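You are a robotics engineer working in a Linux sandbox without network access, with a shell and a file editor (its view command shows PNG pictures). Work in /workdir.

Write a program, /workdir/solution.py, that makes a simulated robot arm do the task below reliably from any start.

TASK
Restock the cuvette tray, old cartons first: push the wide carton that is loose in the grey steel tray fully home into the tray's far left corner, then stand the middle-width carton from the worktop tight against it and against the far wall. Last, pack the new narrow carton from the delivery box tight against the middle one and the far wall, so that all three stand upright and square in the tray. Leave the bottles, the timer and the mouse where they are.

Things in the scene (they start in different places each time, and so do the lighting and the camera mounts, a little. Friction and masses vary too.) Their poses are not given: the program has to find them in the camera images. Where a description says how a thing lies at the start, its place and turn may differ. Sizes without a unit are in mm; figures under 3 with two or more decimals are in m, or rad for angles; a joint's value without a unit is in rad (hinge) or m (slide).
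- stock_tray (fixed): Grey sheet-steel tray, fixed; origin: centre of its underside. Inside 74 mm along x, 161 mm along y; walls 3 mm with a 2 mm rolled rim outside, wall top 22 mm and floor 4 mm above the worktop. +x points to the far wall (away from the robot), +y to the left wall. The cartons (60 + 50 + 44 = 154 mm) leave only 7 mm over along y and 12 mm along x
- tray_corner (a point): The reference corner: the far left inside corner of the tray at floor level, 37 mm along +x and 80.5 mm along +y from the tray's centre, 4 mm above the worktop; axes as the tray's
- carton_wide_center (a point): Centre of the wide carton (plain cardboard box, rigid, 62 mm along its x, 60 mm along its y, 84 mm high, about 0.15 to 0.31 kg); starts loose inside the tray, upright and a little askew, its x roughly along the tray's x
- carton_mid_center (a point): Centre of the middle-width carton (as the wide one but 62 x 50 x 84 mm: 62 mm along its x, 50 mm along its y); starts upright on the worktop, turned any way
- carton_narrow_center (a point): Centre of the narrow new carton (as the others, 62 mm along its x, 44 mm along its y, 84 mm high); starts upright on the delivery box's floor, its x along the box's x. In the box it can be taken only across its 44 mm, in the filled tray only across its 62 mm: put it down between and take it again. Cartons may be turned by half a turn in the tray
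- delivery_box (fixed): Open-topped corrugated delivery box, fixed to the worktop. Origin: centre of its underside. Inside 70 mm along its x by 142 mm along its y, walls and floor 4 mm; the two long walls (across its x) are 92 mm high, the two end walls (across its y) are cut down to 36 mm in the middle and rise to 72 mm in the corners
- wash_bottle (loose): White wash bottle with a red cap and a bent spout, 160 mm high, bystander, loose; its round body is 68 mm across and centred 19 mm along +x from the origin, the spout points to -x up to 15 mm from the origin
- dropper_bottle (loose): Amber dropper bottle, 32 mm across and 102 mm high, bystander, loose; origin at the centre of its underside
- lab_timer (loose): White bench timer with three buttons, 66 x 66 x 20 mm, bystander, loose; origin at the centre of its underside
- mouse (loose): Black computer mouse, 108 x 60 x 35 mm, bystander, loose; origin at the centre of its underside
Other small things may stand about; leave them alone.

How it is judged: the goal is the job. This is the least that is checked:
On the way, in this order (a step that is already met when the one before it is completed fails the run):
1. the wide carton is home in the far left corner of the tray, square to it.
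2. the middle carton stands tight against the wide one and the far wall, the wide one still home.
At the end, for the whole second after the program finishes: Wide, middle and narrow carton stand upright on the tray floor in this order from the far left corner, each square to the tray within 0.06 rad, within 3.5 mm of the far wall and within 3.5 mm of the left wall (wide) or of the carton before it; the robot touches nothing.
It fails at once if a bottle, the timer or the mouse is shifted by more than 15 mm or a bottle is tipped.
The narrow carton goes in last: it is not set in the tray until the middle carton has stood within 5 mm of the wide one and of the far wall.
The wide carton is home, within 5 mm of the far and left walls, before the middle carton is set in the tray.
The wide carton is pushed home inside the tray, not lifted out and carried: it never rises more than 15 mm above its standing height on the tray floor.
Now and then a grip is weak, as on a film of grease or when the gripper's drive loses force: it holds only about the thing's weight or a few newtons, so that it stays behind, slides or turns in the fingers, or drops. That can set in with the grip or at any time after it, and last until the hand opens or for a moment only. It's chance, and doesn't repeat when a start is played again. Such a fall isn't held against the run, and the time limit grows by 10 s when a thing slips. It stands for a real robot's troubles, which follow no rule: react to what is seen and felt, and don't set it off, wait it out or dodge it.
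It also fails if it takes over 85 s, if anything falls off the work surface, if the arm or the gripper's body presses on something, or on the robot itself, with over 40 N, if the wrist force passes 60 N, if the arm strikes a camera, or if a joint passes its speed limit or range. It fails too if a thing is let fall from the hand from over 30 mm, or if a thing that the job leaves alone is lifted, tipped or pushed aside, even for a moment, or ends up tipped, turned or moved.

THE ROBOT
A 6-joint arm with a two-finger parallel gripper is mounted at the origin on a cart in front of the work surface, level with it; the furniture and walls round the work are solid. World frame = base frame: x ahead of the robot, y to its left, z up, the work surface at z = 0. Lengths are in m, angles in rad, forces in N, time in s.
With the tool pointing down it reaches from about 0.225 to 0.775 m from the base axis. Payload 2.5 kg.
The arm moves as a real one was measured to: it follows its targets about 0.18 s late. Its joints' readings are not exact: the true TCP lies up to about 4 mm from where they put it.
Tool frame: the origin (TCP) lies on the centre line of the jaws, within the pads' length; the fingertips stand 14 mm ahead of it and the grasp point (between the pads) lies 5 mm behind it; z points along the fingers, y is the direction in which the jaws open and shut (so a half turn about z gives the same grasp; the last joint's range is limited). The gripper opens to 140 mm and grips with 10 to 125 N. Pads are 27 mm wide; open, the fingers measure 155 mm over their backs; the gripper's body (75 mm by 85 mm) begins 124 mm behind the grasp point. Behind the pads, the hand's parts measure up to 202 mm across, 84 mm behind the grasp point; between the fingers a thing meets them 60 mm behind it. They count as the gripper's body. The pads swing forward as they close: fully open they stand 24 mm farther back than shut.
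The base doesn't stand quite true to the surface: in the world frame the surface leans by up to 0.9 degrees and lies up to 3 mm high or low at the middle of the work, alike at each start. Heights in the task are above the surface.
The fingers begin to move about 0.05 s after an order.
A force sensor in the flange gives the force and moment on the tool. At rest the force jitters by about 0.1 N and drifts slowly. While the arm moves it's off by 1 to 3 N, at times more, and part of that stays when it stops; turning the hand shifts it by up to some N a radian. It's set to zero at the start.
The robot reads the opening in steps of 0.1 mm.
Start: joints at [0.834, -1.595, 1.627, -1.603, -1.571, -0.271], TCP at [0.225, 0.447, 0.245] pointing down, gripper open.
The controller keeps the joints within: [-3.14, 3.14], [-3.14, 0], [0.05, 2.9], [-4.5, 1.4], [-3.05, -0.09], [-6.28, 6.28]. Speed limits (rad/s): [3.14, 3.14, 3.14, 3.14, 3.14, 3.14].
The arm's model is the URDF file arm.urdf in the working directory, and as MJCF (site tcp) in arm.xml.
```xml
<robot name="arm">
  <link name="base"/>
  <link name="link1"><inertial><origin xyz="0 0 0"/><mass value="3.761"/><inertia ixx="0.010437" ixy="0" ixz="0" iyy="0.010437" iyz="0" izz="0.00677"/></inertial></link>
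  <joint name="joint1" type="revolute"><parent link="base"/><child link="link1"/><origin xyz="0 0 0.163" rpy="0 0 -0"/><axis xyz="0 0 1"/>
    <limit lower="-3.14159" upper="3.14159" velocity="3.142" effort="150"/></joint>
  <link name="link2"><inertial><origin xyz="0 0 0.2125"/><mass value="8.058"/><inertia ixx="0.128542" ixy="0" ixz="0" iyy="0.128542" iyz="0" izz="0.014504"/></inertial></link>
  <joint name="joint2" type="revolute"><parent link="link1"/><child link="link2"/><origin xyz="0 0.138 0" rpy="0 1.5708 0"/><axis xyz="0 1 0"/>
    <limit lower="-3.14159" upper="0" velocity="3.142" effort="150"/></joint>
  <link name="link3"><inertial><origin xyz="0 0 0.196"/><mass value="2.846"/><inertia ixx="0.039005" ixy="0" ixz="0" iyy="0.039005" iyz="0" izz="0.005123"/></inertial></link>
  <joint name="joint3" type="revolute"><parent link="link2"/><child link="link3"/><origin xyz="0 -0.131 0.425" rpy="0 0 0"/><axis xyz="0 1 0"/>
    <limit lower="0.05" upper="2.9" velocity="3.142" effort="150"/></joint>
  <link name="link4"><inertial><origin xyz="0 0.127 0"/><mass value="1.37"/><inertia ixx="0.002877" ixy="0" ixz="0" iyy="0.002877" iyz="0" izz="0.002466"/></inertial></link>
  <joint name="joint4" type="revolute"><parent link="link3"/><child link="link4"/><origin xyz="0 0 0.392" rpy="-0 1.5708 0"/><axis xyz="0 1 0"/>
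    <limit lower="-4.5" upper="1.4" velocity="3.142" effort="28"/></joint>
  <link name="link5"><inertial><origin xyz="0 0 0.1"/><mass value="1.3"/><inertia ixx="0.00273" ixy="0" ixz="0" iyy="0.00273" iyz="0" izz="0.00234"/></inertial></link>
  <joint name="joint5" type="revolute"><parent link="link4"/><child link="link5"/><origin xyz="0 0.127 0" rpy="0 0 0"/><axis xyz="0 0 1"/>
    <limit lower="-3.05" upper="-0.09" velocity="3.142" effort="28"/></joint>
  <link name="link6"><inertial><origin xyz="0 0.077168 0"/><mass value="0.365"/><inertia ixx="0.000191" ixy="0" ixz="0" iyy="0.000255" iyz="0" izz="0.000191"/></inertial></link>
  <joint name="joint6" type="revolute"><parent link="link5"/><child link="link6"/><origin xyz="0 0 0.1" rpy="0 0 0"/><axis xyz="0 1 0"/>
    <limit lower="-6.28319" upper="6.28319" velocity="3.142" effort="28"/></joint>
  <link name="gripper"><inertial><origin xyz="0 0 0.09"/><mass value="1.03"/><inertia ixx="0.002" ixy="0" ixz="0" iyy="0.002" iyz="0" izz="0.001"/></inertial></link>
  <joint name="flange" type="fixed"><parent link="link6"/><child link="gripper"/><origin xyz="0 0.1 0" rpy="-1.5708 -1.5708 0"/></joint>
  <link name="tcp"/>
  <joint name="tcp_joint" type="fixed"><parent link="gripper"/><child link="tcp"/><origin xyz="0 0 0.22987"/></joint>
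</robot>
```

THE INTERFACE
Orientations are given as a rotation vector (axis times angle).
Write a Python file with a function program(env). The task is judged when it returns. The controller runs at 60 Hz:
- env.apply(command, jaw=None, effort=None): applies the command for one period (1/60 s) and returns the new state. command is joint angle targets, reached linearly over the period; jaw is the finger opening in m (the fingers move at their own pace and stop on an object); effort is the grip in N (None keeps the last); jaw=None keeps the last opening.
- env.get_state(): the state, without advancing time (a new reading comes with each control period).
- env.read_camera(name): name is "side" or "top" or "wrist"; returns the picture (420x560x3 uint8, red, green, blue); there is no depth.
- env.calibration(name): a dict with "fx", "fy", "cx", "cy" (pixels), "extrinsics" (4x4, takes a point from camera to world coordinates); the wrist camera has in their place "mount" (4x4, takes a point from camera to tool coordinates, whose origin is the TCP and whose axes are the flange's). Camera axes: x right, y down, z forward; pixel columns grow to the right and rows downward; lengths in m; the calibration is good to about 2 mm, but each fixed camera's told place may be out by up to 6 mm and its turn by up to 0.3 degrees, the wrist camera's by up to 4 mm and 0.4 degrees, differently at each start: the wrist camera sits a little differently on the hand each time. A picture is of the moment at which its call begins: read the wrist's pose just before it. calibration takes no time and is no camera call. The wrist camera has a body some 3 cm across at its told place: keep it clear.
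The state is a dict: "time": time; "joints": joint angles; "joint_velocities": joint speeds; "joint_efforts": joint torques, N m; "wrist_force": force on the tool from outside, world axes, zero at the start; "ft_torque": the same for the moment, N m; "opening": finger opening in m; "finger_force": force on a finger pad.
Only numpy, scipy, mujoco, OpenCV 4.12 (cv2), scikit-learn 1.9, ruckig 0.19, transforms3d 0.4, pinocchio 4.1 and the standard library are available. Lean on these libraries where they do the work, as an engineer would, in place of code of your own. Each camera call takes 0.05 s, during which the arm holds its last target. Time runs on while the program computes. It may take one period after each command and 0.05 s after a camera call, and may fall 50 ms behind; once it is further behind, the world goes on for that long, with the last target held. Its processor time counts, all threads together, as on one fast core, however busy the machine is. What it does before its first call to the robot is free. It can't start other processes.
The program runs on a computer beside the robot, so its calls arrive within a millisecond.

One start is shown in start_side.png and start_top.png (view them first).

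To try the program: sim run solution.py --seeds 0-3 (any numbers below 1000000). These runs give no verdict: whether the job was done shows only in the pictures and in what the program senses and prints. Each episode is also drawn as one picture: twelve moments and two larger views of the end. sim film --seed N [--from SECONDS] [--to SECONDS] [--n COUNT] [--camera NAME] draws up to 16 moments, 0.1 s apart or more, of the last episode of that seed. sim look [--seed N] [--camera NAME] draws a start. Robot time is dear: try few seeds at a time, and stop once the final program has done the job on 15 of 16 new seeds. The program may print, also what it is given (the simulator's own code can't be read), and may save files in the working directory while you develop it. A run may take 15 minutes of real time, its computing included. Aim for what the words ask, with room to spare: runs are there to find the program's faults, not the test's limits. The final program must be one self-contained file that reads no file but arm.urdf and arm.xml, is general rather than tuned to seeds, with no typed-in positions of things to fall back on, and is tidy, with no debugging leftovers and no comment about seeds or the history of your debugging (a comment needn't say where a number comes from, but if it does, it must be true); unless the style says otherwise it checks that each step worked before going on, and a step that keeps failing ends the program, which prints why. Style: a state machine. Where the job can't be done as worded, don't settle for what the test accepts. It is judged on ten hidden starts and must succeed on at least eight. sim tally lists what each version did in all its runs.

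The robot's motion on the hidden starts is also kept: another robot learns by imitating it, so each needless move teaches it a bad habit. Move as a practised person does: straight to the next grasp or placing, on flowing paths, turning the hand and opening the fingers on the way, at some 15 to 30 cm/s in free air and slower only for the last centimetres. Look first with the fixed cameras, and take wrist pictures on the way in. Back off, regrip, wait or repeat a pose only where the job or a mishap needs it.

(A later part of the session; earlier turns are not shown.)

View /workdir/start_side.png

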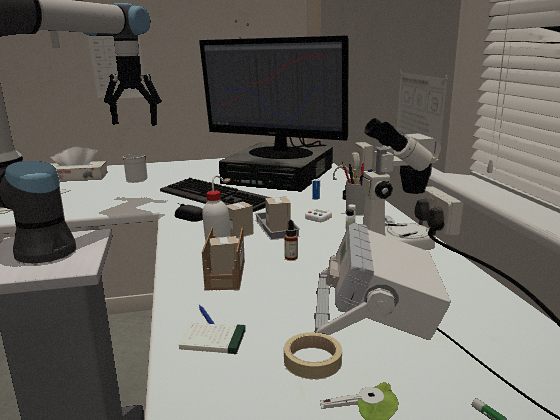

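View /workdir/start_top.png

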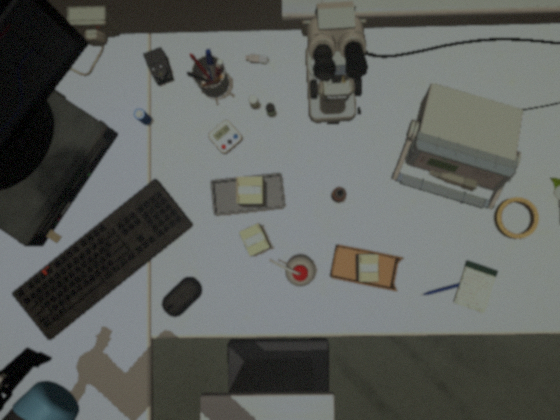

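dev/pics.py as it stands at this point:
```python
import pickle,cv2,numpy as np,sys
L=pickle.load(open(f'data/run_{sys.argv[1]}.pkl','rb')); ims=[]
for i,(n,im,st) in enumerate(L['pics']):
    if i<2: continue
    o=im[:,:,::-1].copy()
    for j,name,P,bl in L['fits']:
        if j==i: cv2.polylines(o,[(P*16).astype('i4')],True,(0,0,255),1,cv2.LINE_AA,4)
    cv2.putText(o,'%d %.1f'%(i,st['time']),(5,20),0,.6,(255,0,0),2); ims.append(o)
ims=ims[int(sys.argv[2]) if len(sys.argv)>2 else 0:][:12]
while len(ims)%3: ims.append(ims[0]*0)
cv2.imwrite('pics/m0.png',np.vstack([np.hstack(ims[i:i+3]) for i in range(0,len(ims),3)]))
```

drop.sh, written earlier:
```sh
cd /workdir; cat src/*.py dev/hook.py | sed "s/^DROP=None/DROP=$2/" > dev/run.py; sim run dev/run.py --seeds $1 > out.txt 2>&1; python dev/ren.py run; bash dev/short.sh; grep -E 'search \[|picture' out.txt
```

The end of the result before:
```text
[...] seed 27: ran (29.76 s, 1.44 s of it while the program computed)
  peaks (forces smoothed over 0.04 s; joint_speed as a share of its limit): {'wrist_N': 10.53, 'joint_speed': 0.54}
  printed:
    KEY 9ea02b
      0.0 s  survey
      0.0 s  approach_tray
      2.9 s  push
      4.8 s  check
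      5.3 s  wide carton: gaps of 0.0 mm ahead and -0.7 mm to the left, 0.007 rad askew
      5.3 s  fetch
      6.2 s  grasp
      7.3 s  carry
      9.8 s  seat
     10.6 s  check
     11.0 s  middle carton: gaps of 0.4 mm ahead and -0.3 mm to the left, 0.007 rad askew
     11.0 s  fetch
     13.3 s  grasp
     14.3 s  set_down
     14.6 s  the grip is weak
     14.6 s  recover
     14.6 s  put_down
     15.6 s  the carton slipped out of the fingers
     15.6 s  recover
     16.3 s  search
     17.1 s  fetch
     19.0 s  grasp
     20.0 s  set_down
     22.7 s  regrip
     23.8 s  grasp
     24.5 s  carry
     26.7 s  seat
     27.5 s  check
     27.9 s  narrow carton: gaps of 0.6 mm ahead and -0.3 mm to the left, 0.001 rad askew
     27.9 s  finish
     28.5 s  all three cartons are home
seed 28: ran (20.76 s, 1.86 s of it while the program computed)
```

```bash
cd /workdir && python dev/pics.py 28 7; sim film --seed 28 --from 16 --to 18 --n 12 --camera side
```

View /workdir/pics/m0.png

```text
picture: /workdir/pics/part_2_28.png
Traceback (most recent call last):
  File "/workdir/dev/pics.py", line 11, in <module>
    cv2.imwrite('pics/m0.png',np.vstack([np.hstack(ims[i:i+3]) for i in range(0,len(ims),3)]))
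                              ~~~~~~~~~^^^^^^^^^^^^^^^^^^^^^^^^^^^^^^^^^^^^^^^^^^^^^^^^^^^^^^
ValueError: need at least one array to concatenate
```

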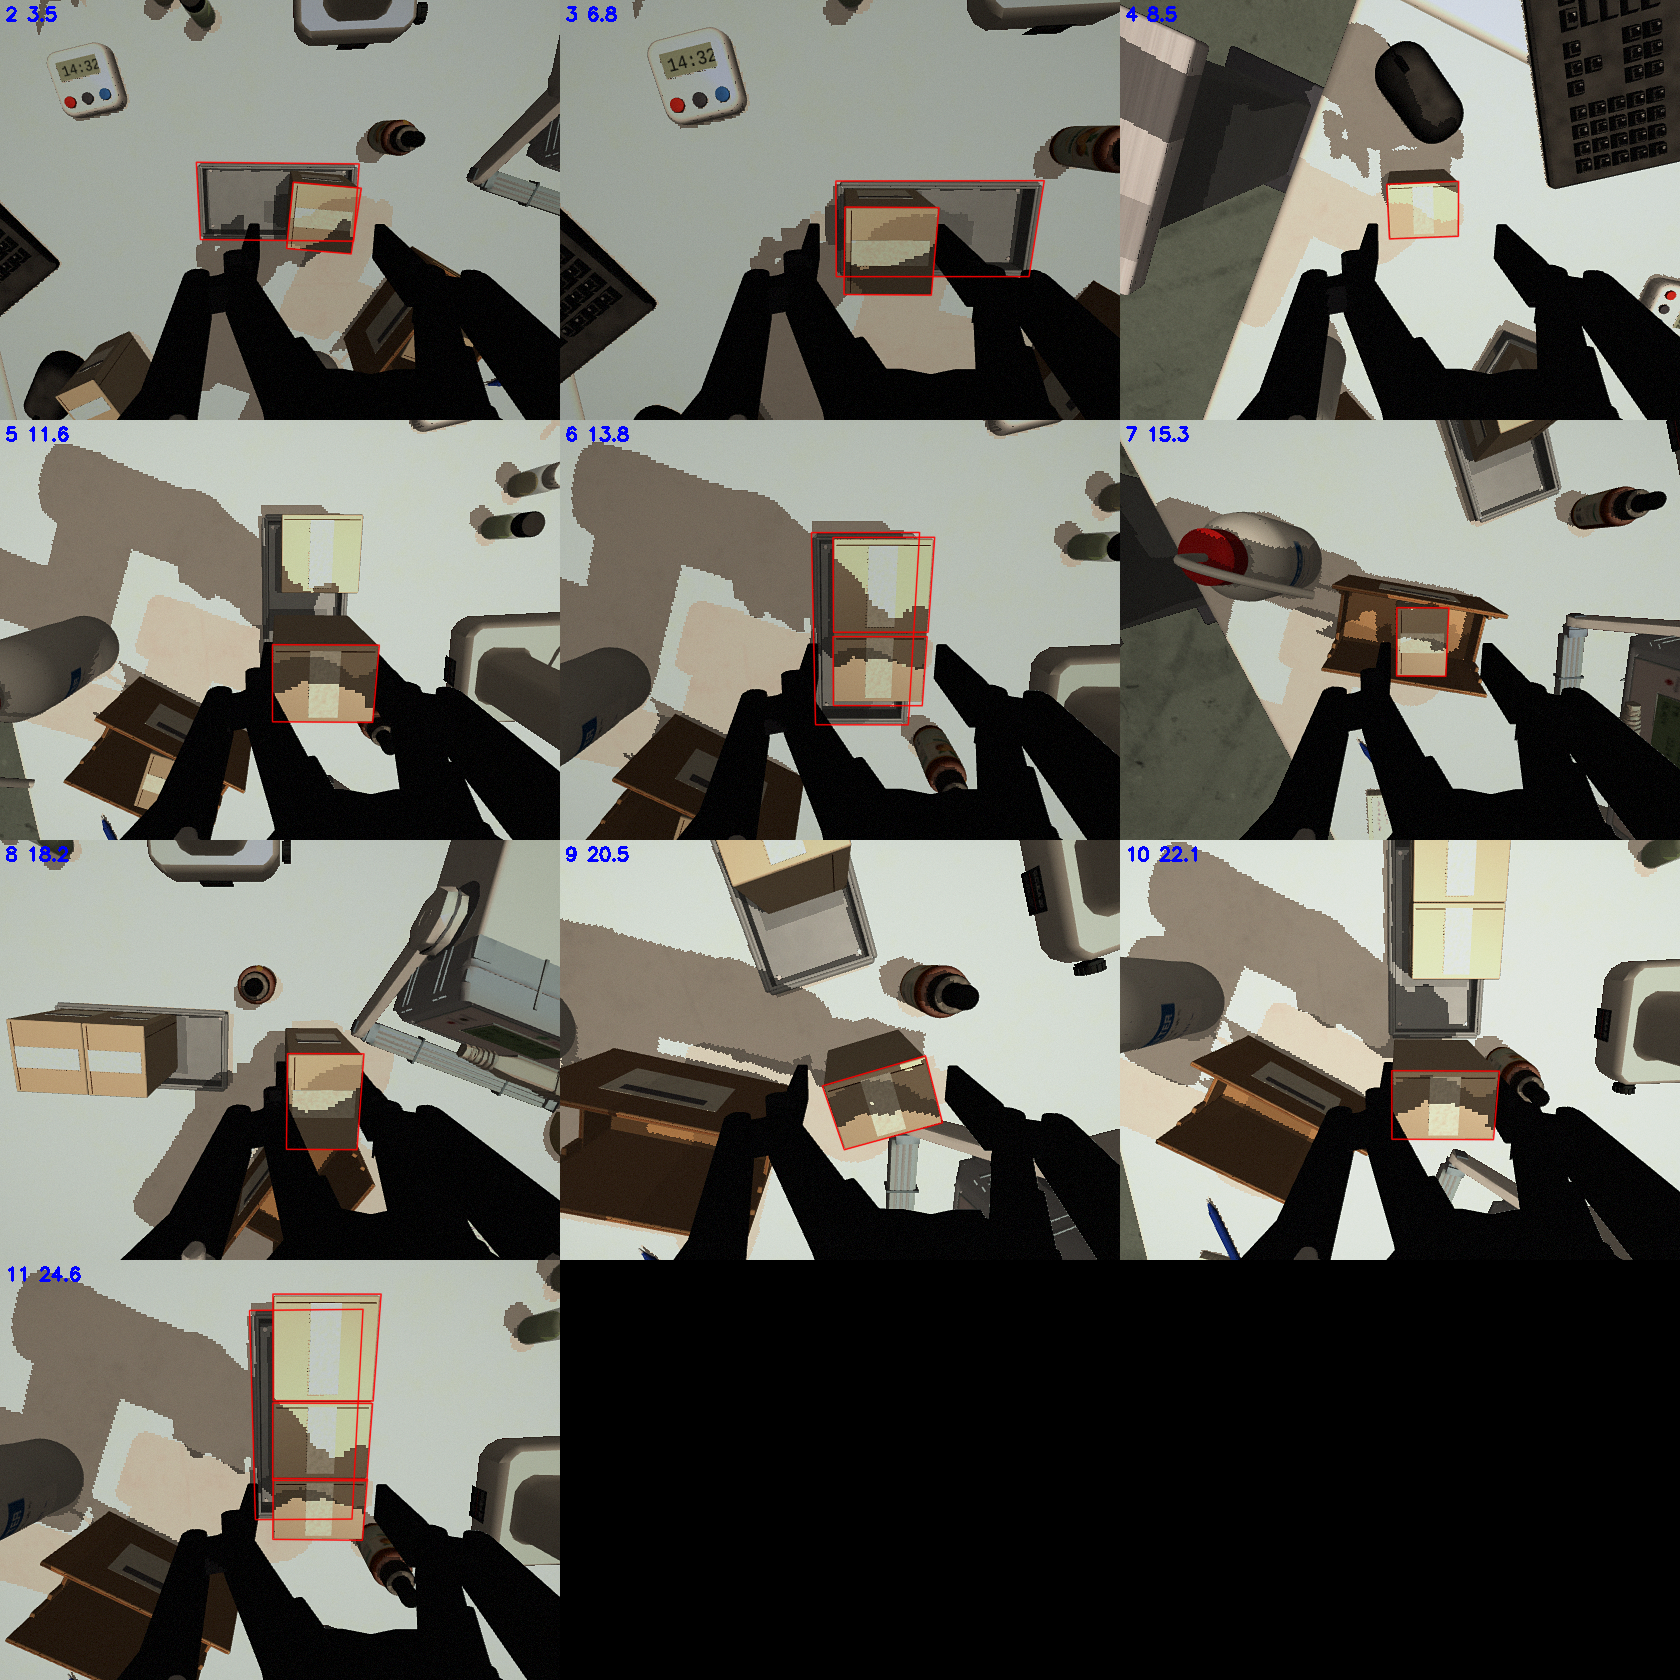

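```bash
cd /workdir && python dev/pics.py 28 4
```

View /workdir/pics/m0.png

View /workdir/pics/part_2_28.png

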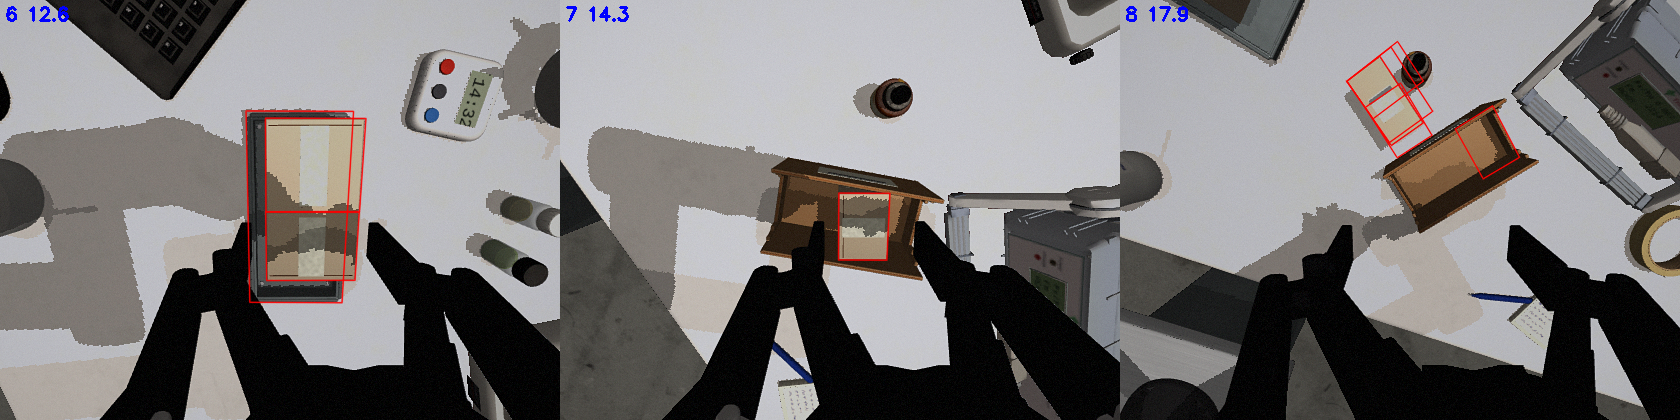

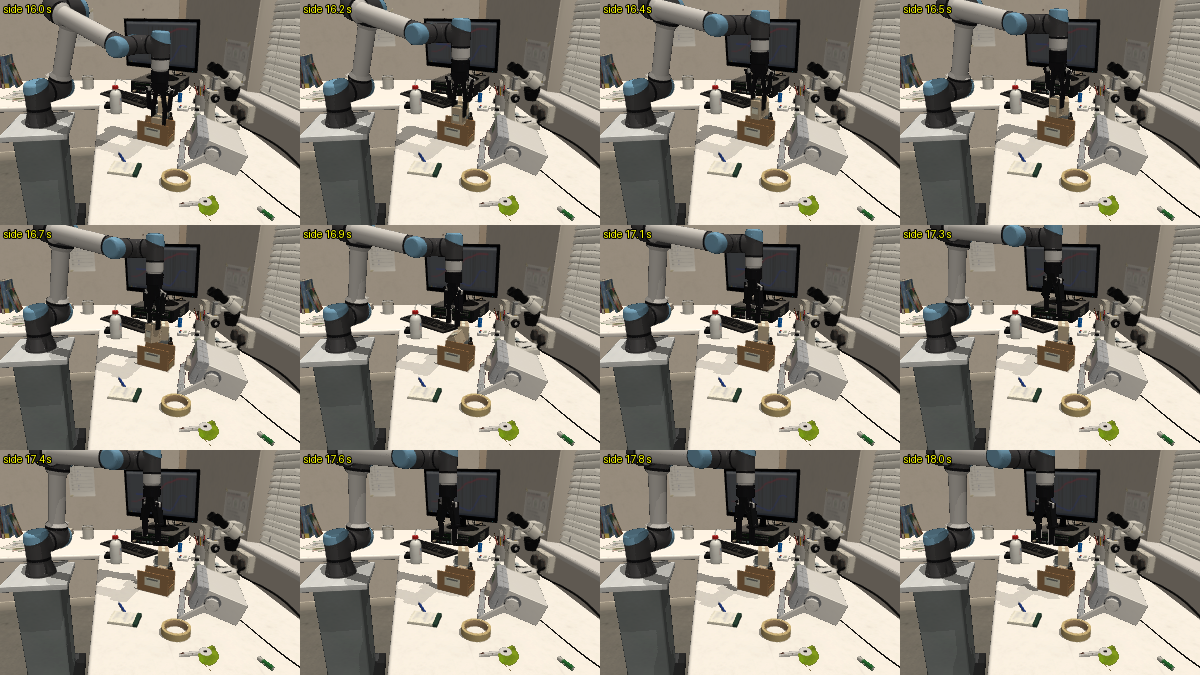

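```bash
cd /workdir && bash dev/drop.sh 35-37 "('set_down',0,1.15,.3)"; grep -E 'stand_up|seed .*ran' out.txt
```

```text
seed 35: ran (37.03 s, 1.62 s of it while the program computed)
 {'wrist_N': 9.22, 'joint_speed': 0.6}
      5.5 s  wide carton: gaps of 0.9 mm ahead and -0.4 mm to the left, 0.015 rad askew
     12.3 s  middle carton: gaps of 0.3 mm ahead and 0.0 mm to the left, 0.012 rad askew
     16.6 s  the carton slipped out of the fingers
     16.6 s  recover
     16.9 s  search
     23.5 s  stand_up
     35.1 s  narrow carton: gaps of 0.0 mm ahead and 0.0 mm to the left, 0.010 rad askew
     35.7 s  all three cartons are home
seed 36: ran (36.57 s, 1.92 s of it while the program computed)
 {'wrist_N': 16.1, 'joint_speed': 0.61}
      5.9 s  wide carton: gaps of 0.0 mm ahead and -0.1 mm to the left, 0.003 rad askew
     12.2 s  middle carton: gaps of 0.5 mm ahead and -0.6 mm to the left, 0.013 rad askew
     16.4 s  the carton slipped out of the fingers
     16.4 s  recover
     16.7 s  search
     23.1 s  stand_up
     34.7 s  narrow carton: gaps of -0.0 mm ahead and -0.1 mm to the left, 0.001 rad askew
     35.2 s  all three cartons are home
seed 37: ran (23.68 s, 3.55 s of it while the program computed)
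 {'wrist_N': 8.24, 'joint_speed': 0.62}
      5.6 s  wide carton: gaps of 0.3 mm ahead and -0.8 mm to the left, 0.001 rad askew
     11.7 s  middle carton: gaps of 0.6 mm ahead and -0.8 mm to the left, 0.000 rad askew
     15.9 s  the carton slipped out of the fingers
     15.9 s  recover
     16.3 s  search
    Stopped: the narrow carton is lost
3 run
            fit search [0.062 0.044 0.084] -0.15 [ 7.3 44.7 36.6] [1.4 1.9 1.  1.1] 1.16
            fit search [0.062 0.044 0.084] -0.16 [ 8.2 44.2 39.7] [1.1 2.4 0.7 0.8] 1.09
            fit search [0.062 0.044 0.084] 0.01 [ 29.4 -92.8  42.4] [3.1 0.7 0.4 0.3] 0.87
            fit search [0.084 0.062 0.044] 0.10 [33.3 56.3 32.5] [1.6 0.4 1.5 0.8] 1.01
            fit search [0.084 0.044 0.062] 0.09 [27.5 59.7 32.9] [1.9 2.  2.  2.4] 1.44
            fit search [0.062 0.044 0.084] -0.23 [25.6 32.5 31.3] [1.4 2.  1.5 1.2] 1.21
            fit search [0.062 0.044 0.084] -0.24 [25.7 32.2 33.2] [1.5 2.9 1.8 1.3] 1.23
            fit search [0.062 0.044 0.084] -0.07 [  6.5 -84.2  27.4] [2.7 0.6 0.3 2.7] 1.15
            fit search [0.084 0.062 0.044] 0.31 [52.3 44.6 33.3] [1.8 0.5 1.8 1.3] 1.12
            fit search [0.084 0.044 0.062] 0.31 [47.7 45.7 33.9] [2.2 2.  1.7 1.6] 1.37
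            fit search [0.062 0.044 0.084] -0.08 [-77.5 -89.1 -77.5] [nan 0.3 0.2 3.7] 0.91
            fit search [0.062 0.044 0.084] -0.09 [-62.1 -92.8  13.7] [nan 3.9 0.3 0.5] 0.96
            fit search [0.062 0.044 0.084] 0.00 [ 18.  -71.7  13.3] [2.4 1.7 0.2 2.8] 1.25
            fit search [0.084 0.062 0.044] -0.09 [ -70.9 -107.4   10.7] [nan 3.4 0.3 1.3] 1.0
            fit search [0.084 0.044 0.062] 0.08 [-64.5 -98.7  12.3] [nan 3.8 0.2 0.3] 0.95
            fit search [0.062 0.044 0.084] -0.00 [-88.6 -89.7 -75.4] [nan 0.4 0.2 3.9] 0.96
            fit search [0.062 0.044 0.084] -0.00 [-86.1 -86.1 -75.2] [nan 0.3 0.3 3.8] 0.96
            fit search [0.062 0.044 0.084] -0.14 [ -4.8 -60.9  15.2] [1.9 2.9 0.3 2.3] 1.28
            fit search [0.084 0.062 0.044] 0.00 [-78.3 -98.8  15. ] [nan 3.8 0.3 0.1] 0.95
            fit search [0.084 0.044 0.062] 0.14 [ -70.8 -106.9   11.6] [nan 3.8 0.2 0.3] 0.95
seed 35 drawn, picture: /workdir/pics/film_112_35.png
seed 36 drawn, picture: /workdir/pics/film_112_36.png
seed 37 drawn, picture: /workdir/pics/film_112_37.png
seed 35: ran (37.03 s, 1.62 s of it while the program computed)
     23.5 s  stand_up
seed 36: ran (36.57 s, 1.92 s of it while the program computed)
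     23.1 s  stand_up
seed 37: ran (23.68 s, 3.55 s of it while the program computed)
```

```bash
cd /workdir && python dev/pics.py 37 4; sim film --seed 36 --from 19 --to 30 --n 16 --camera side
```

View /workdir/pics/m0.png

View /workdir/pics/film_112_36.png

```text
picture: /workdir/pics/part_3_36.png
```

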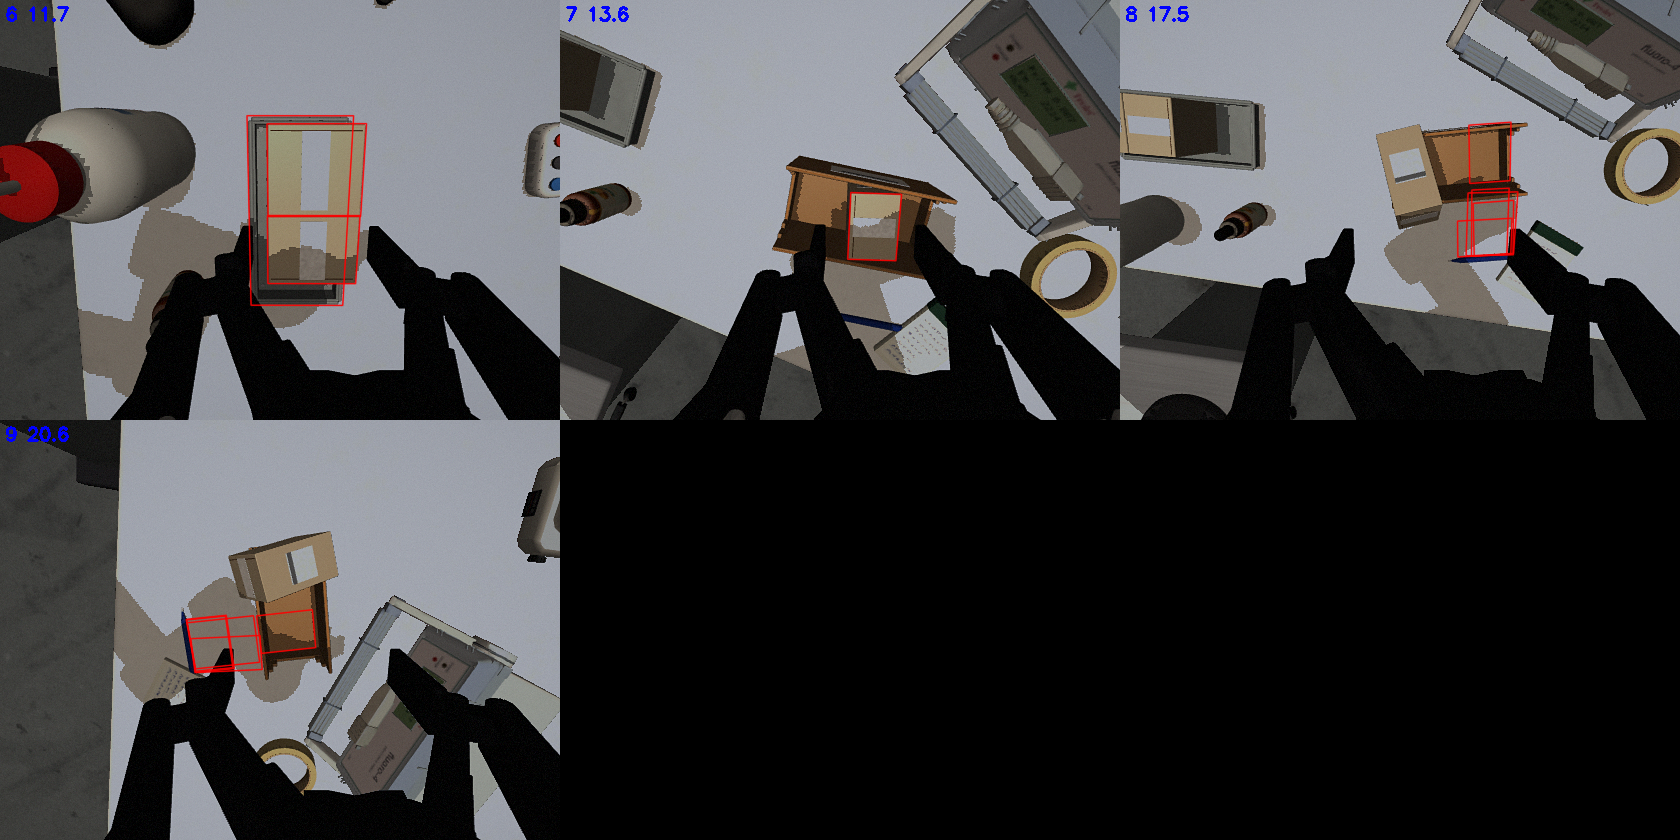

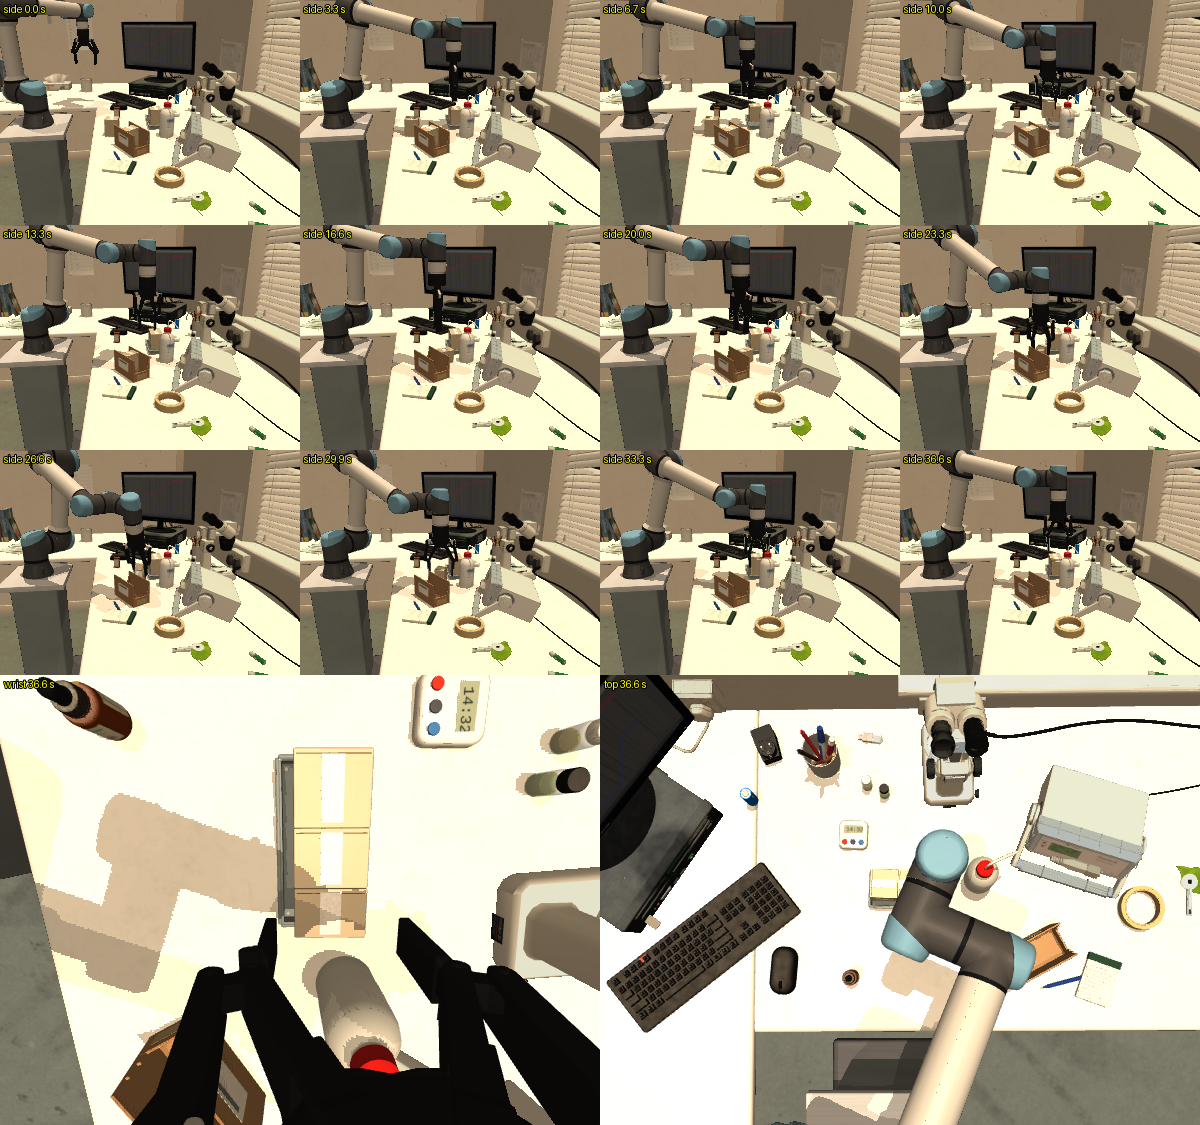

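```bash
cd /workdir && bash dev/drop.sh 30,38 "('carry',1,0.85,.3)" | grep -v 'search \['; grep -v 'fit ' out.txt | grep -A30 slipped
```

```text
seed 30: ran (49.23 s, 1.88 s of it while the program computed)
 {'wrist_N': 21.04, 'joint_speed': 0.54}
      5.3 s  wide carton: gaps of 0.0 mm ahead and 9.5 mm to the left, 0.010 rad askew
      9.8 s  wide carton: gaps of 0.5 mm ahead and 1.3 mm to the left, 0.004 rad askew
     15.6 s  middle carton: gaps of 0.4 mm ahead and 0.2 mm to the left, 0.001 rad askew
     24.1 s  the carton slipped out of the fingers
     24.1 s  recover
     24.6 s  search
     30.1 s  the narrow carton has shifted in the hand
     30.1 s  recover
     30.1 s  put_down
     36.4 s  the narrow carton has shifted in the hand
     36.4 s  recover
     36.4 s  put_down
     42.3 s  the grip is weak
     42.3 s  recover
     42.3 s  put_down
     47.3 s  narrow carton: gaps of 0.6 mm ahead and -0.9 mm to the left, 0.003 rad askew
     47.9 s  all three cartons are home
seed 38: ran (24.82 s, 1.88 s of it while the program computed)
 {'wrist_N': 13.59, 'joint_speed': 0.57}
      6.3 s  wide carton: gaps of 0.2 mm ahead and -0.3 mm to the left, 0.003 rad askew
     11.8 s  middle carton: gaps of 0.6 mm ahead and -0.2 mm to the left, 0.001 rad askew
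     20.7 s  the carton slipped out of the fingers
     20.7 s  recover
     21.0 s  search
    Stopped: there is no room for the fingers round the narrow carton
2 run
seed 30 drawn, picture: /workdir/pics/film_114_30.png
seed 38 drawn, picture: /workdir/pics/film_114_38.png
     24.1 s  the carton slipped out of the fingers
     24.1 s  recover
     24.6 s  search
     25.7 s  fetch
     27.9 s  grasp
     28.9 s  carry
     30.1 s  the narrow carton has shifted in the hand
     30.1 s  recover
     30.1 s  put_down
     34.6 s  regrip
     34.7 s  grasp
     35.5 s  carry
     36.4 s  the narrow carton has shifted in the hand
     36.4 s  recover
     36.4 s  put_down
     40.9 s  regrip
     41.2 s  grasp
     42.2 s  carry
     42.3 s  the grip is weak
     42.3 s  recover
     42.3 s  put_down
     43.5 s  regrip
     43.5 s  grasp
     44.1 s  carry
     45.9 s  seat
     46.9 s  check
     47.3 s  narrow carton: gaps of 0.6 mm ahead and -0.9 mm to the left, 0.003 rad askew
     47.3 s  finish
     47.9 s  all three cartons are home
seed 38: ran (24.82 s, 1.88 s of it while the program computed)
  peaks (forces smoothed over 0.04 s; joint_speed as a share of its limit): {'wrist_N': 13.59, 'joint_speed': 0.57}
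--
     20.7 s  the carton slipped out of the fingers
     20.7 s  recover
     21.0 s  search
     22.0 s  fetch
    Stopped: there is no room for the fingers round the narrow carton
seed 30 drawn, picture: /workdir/pics/film_114_30.png
seed 38 drawn, picture: /workdir/pics/film_114_38.png
2 run
```

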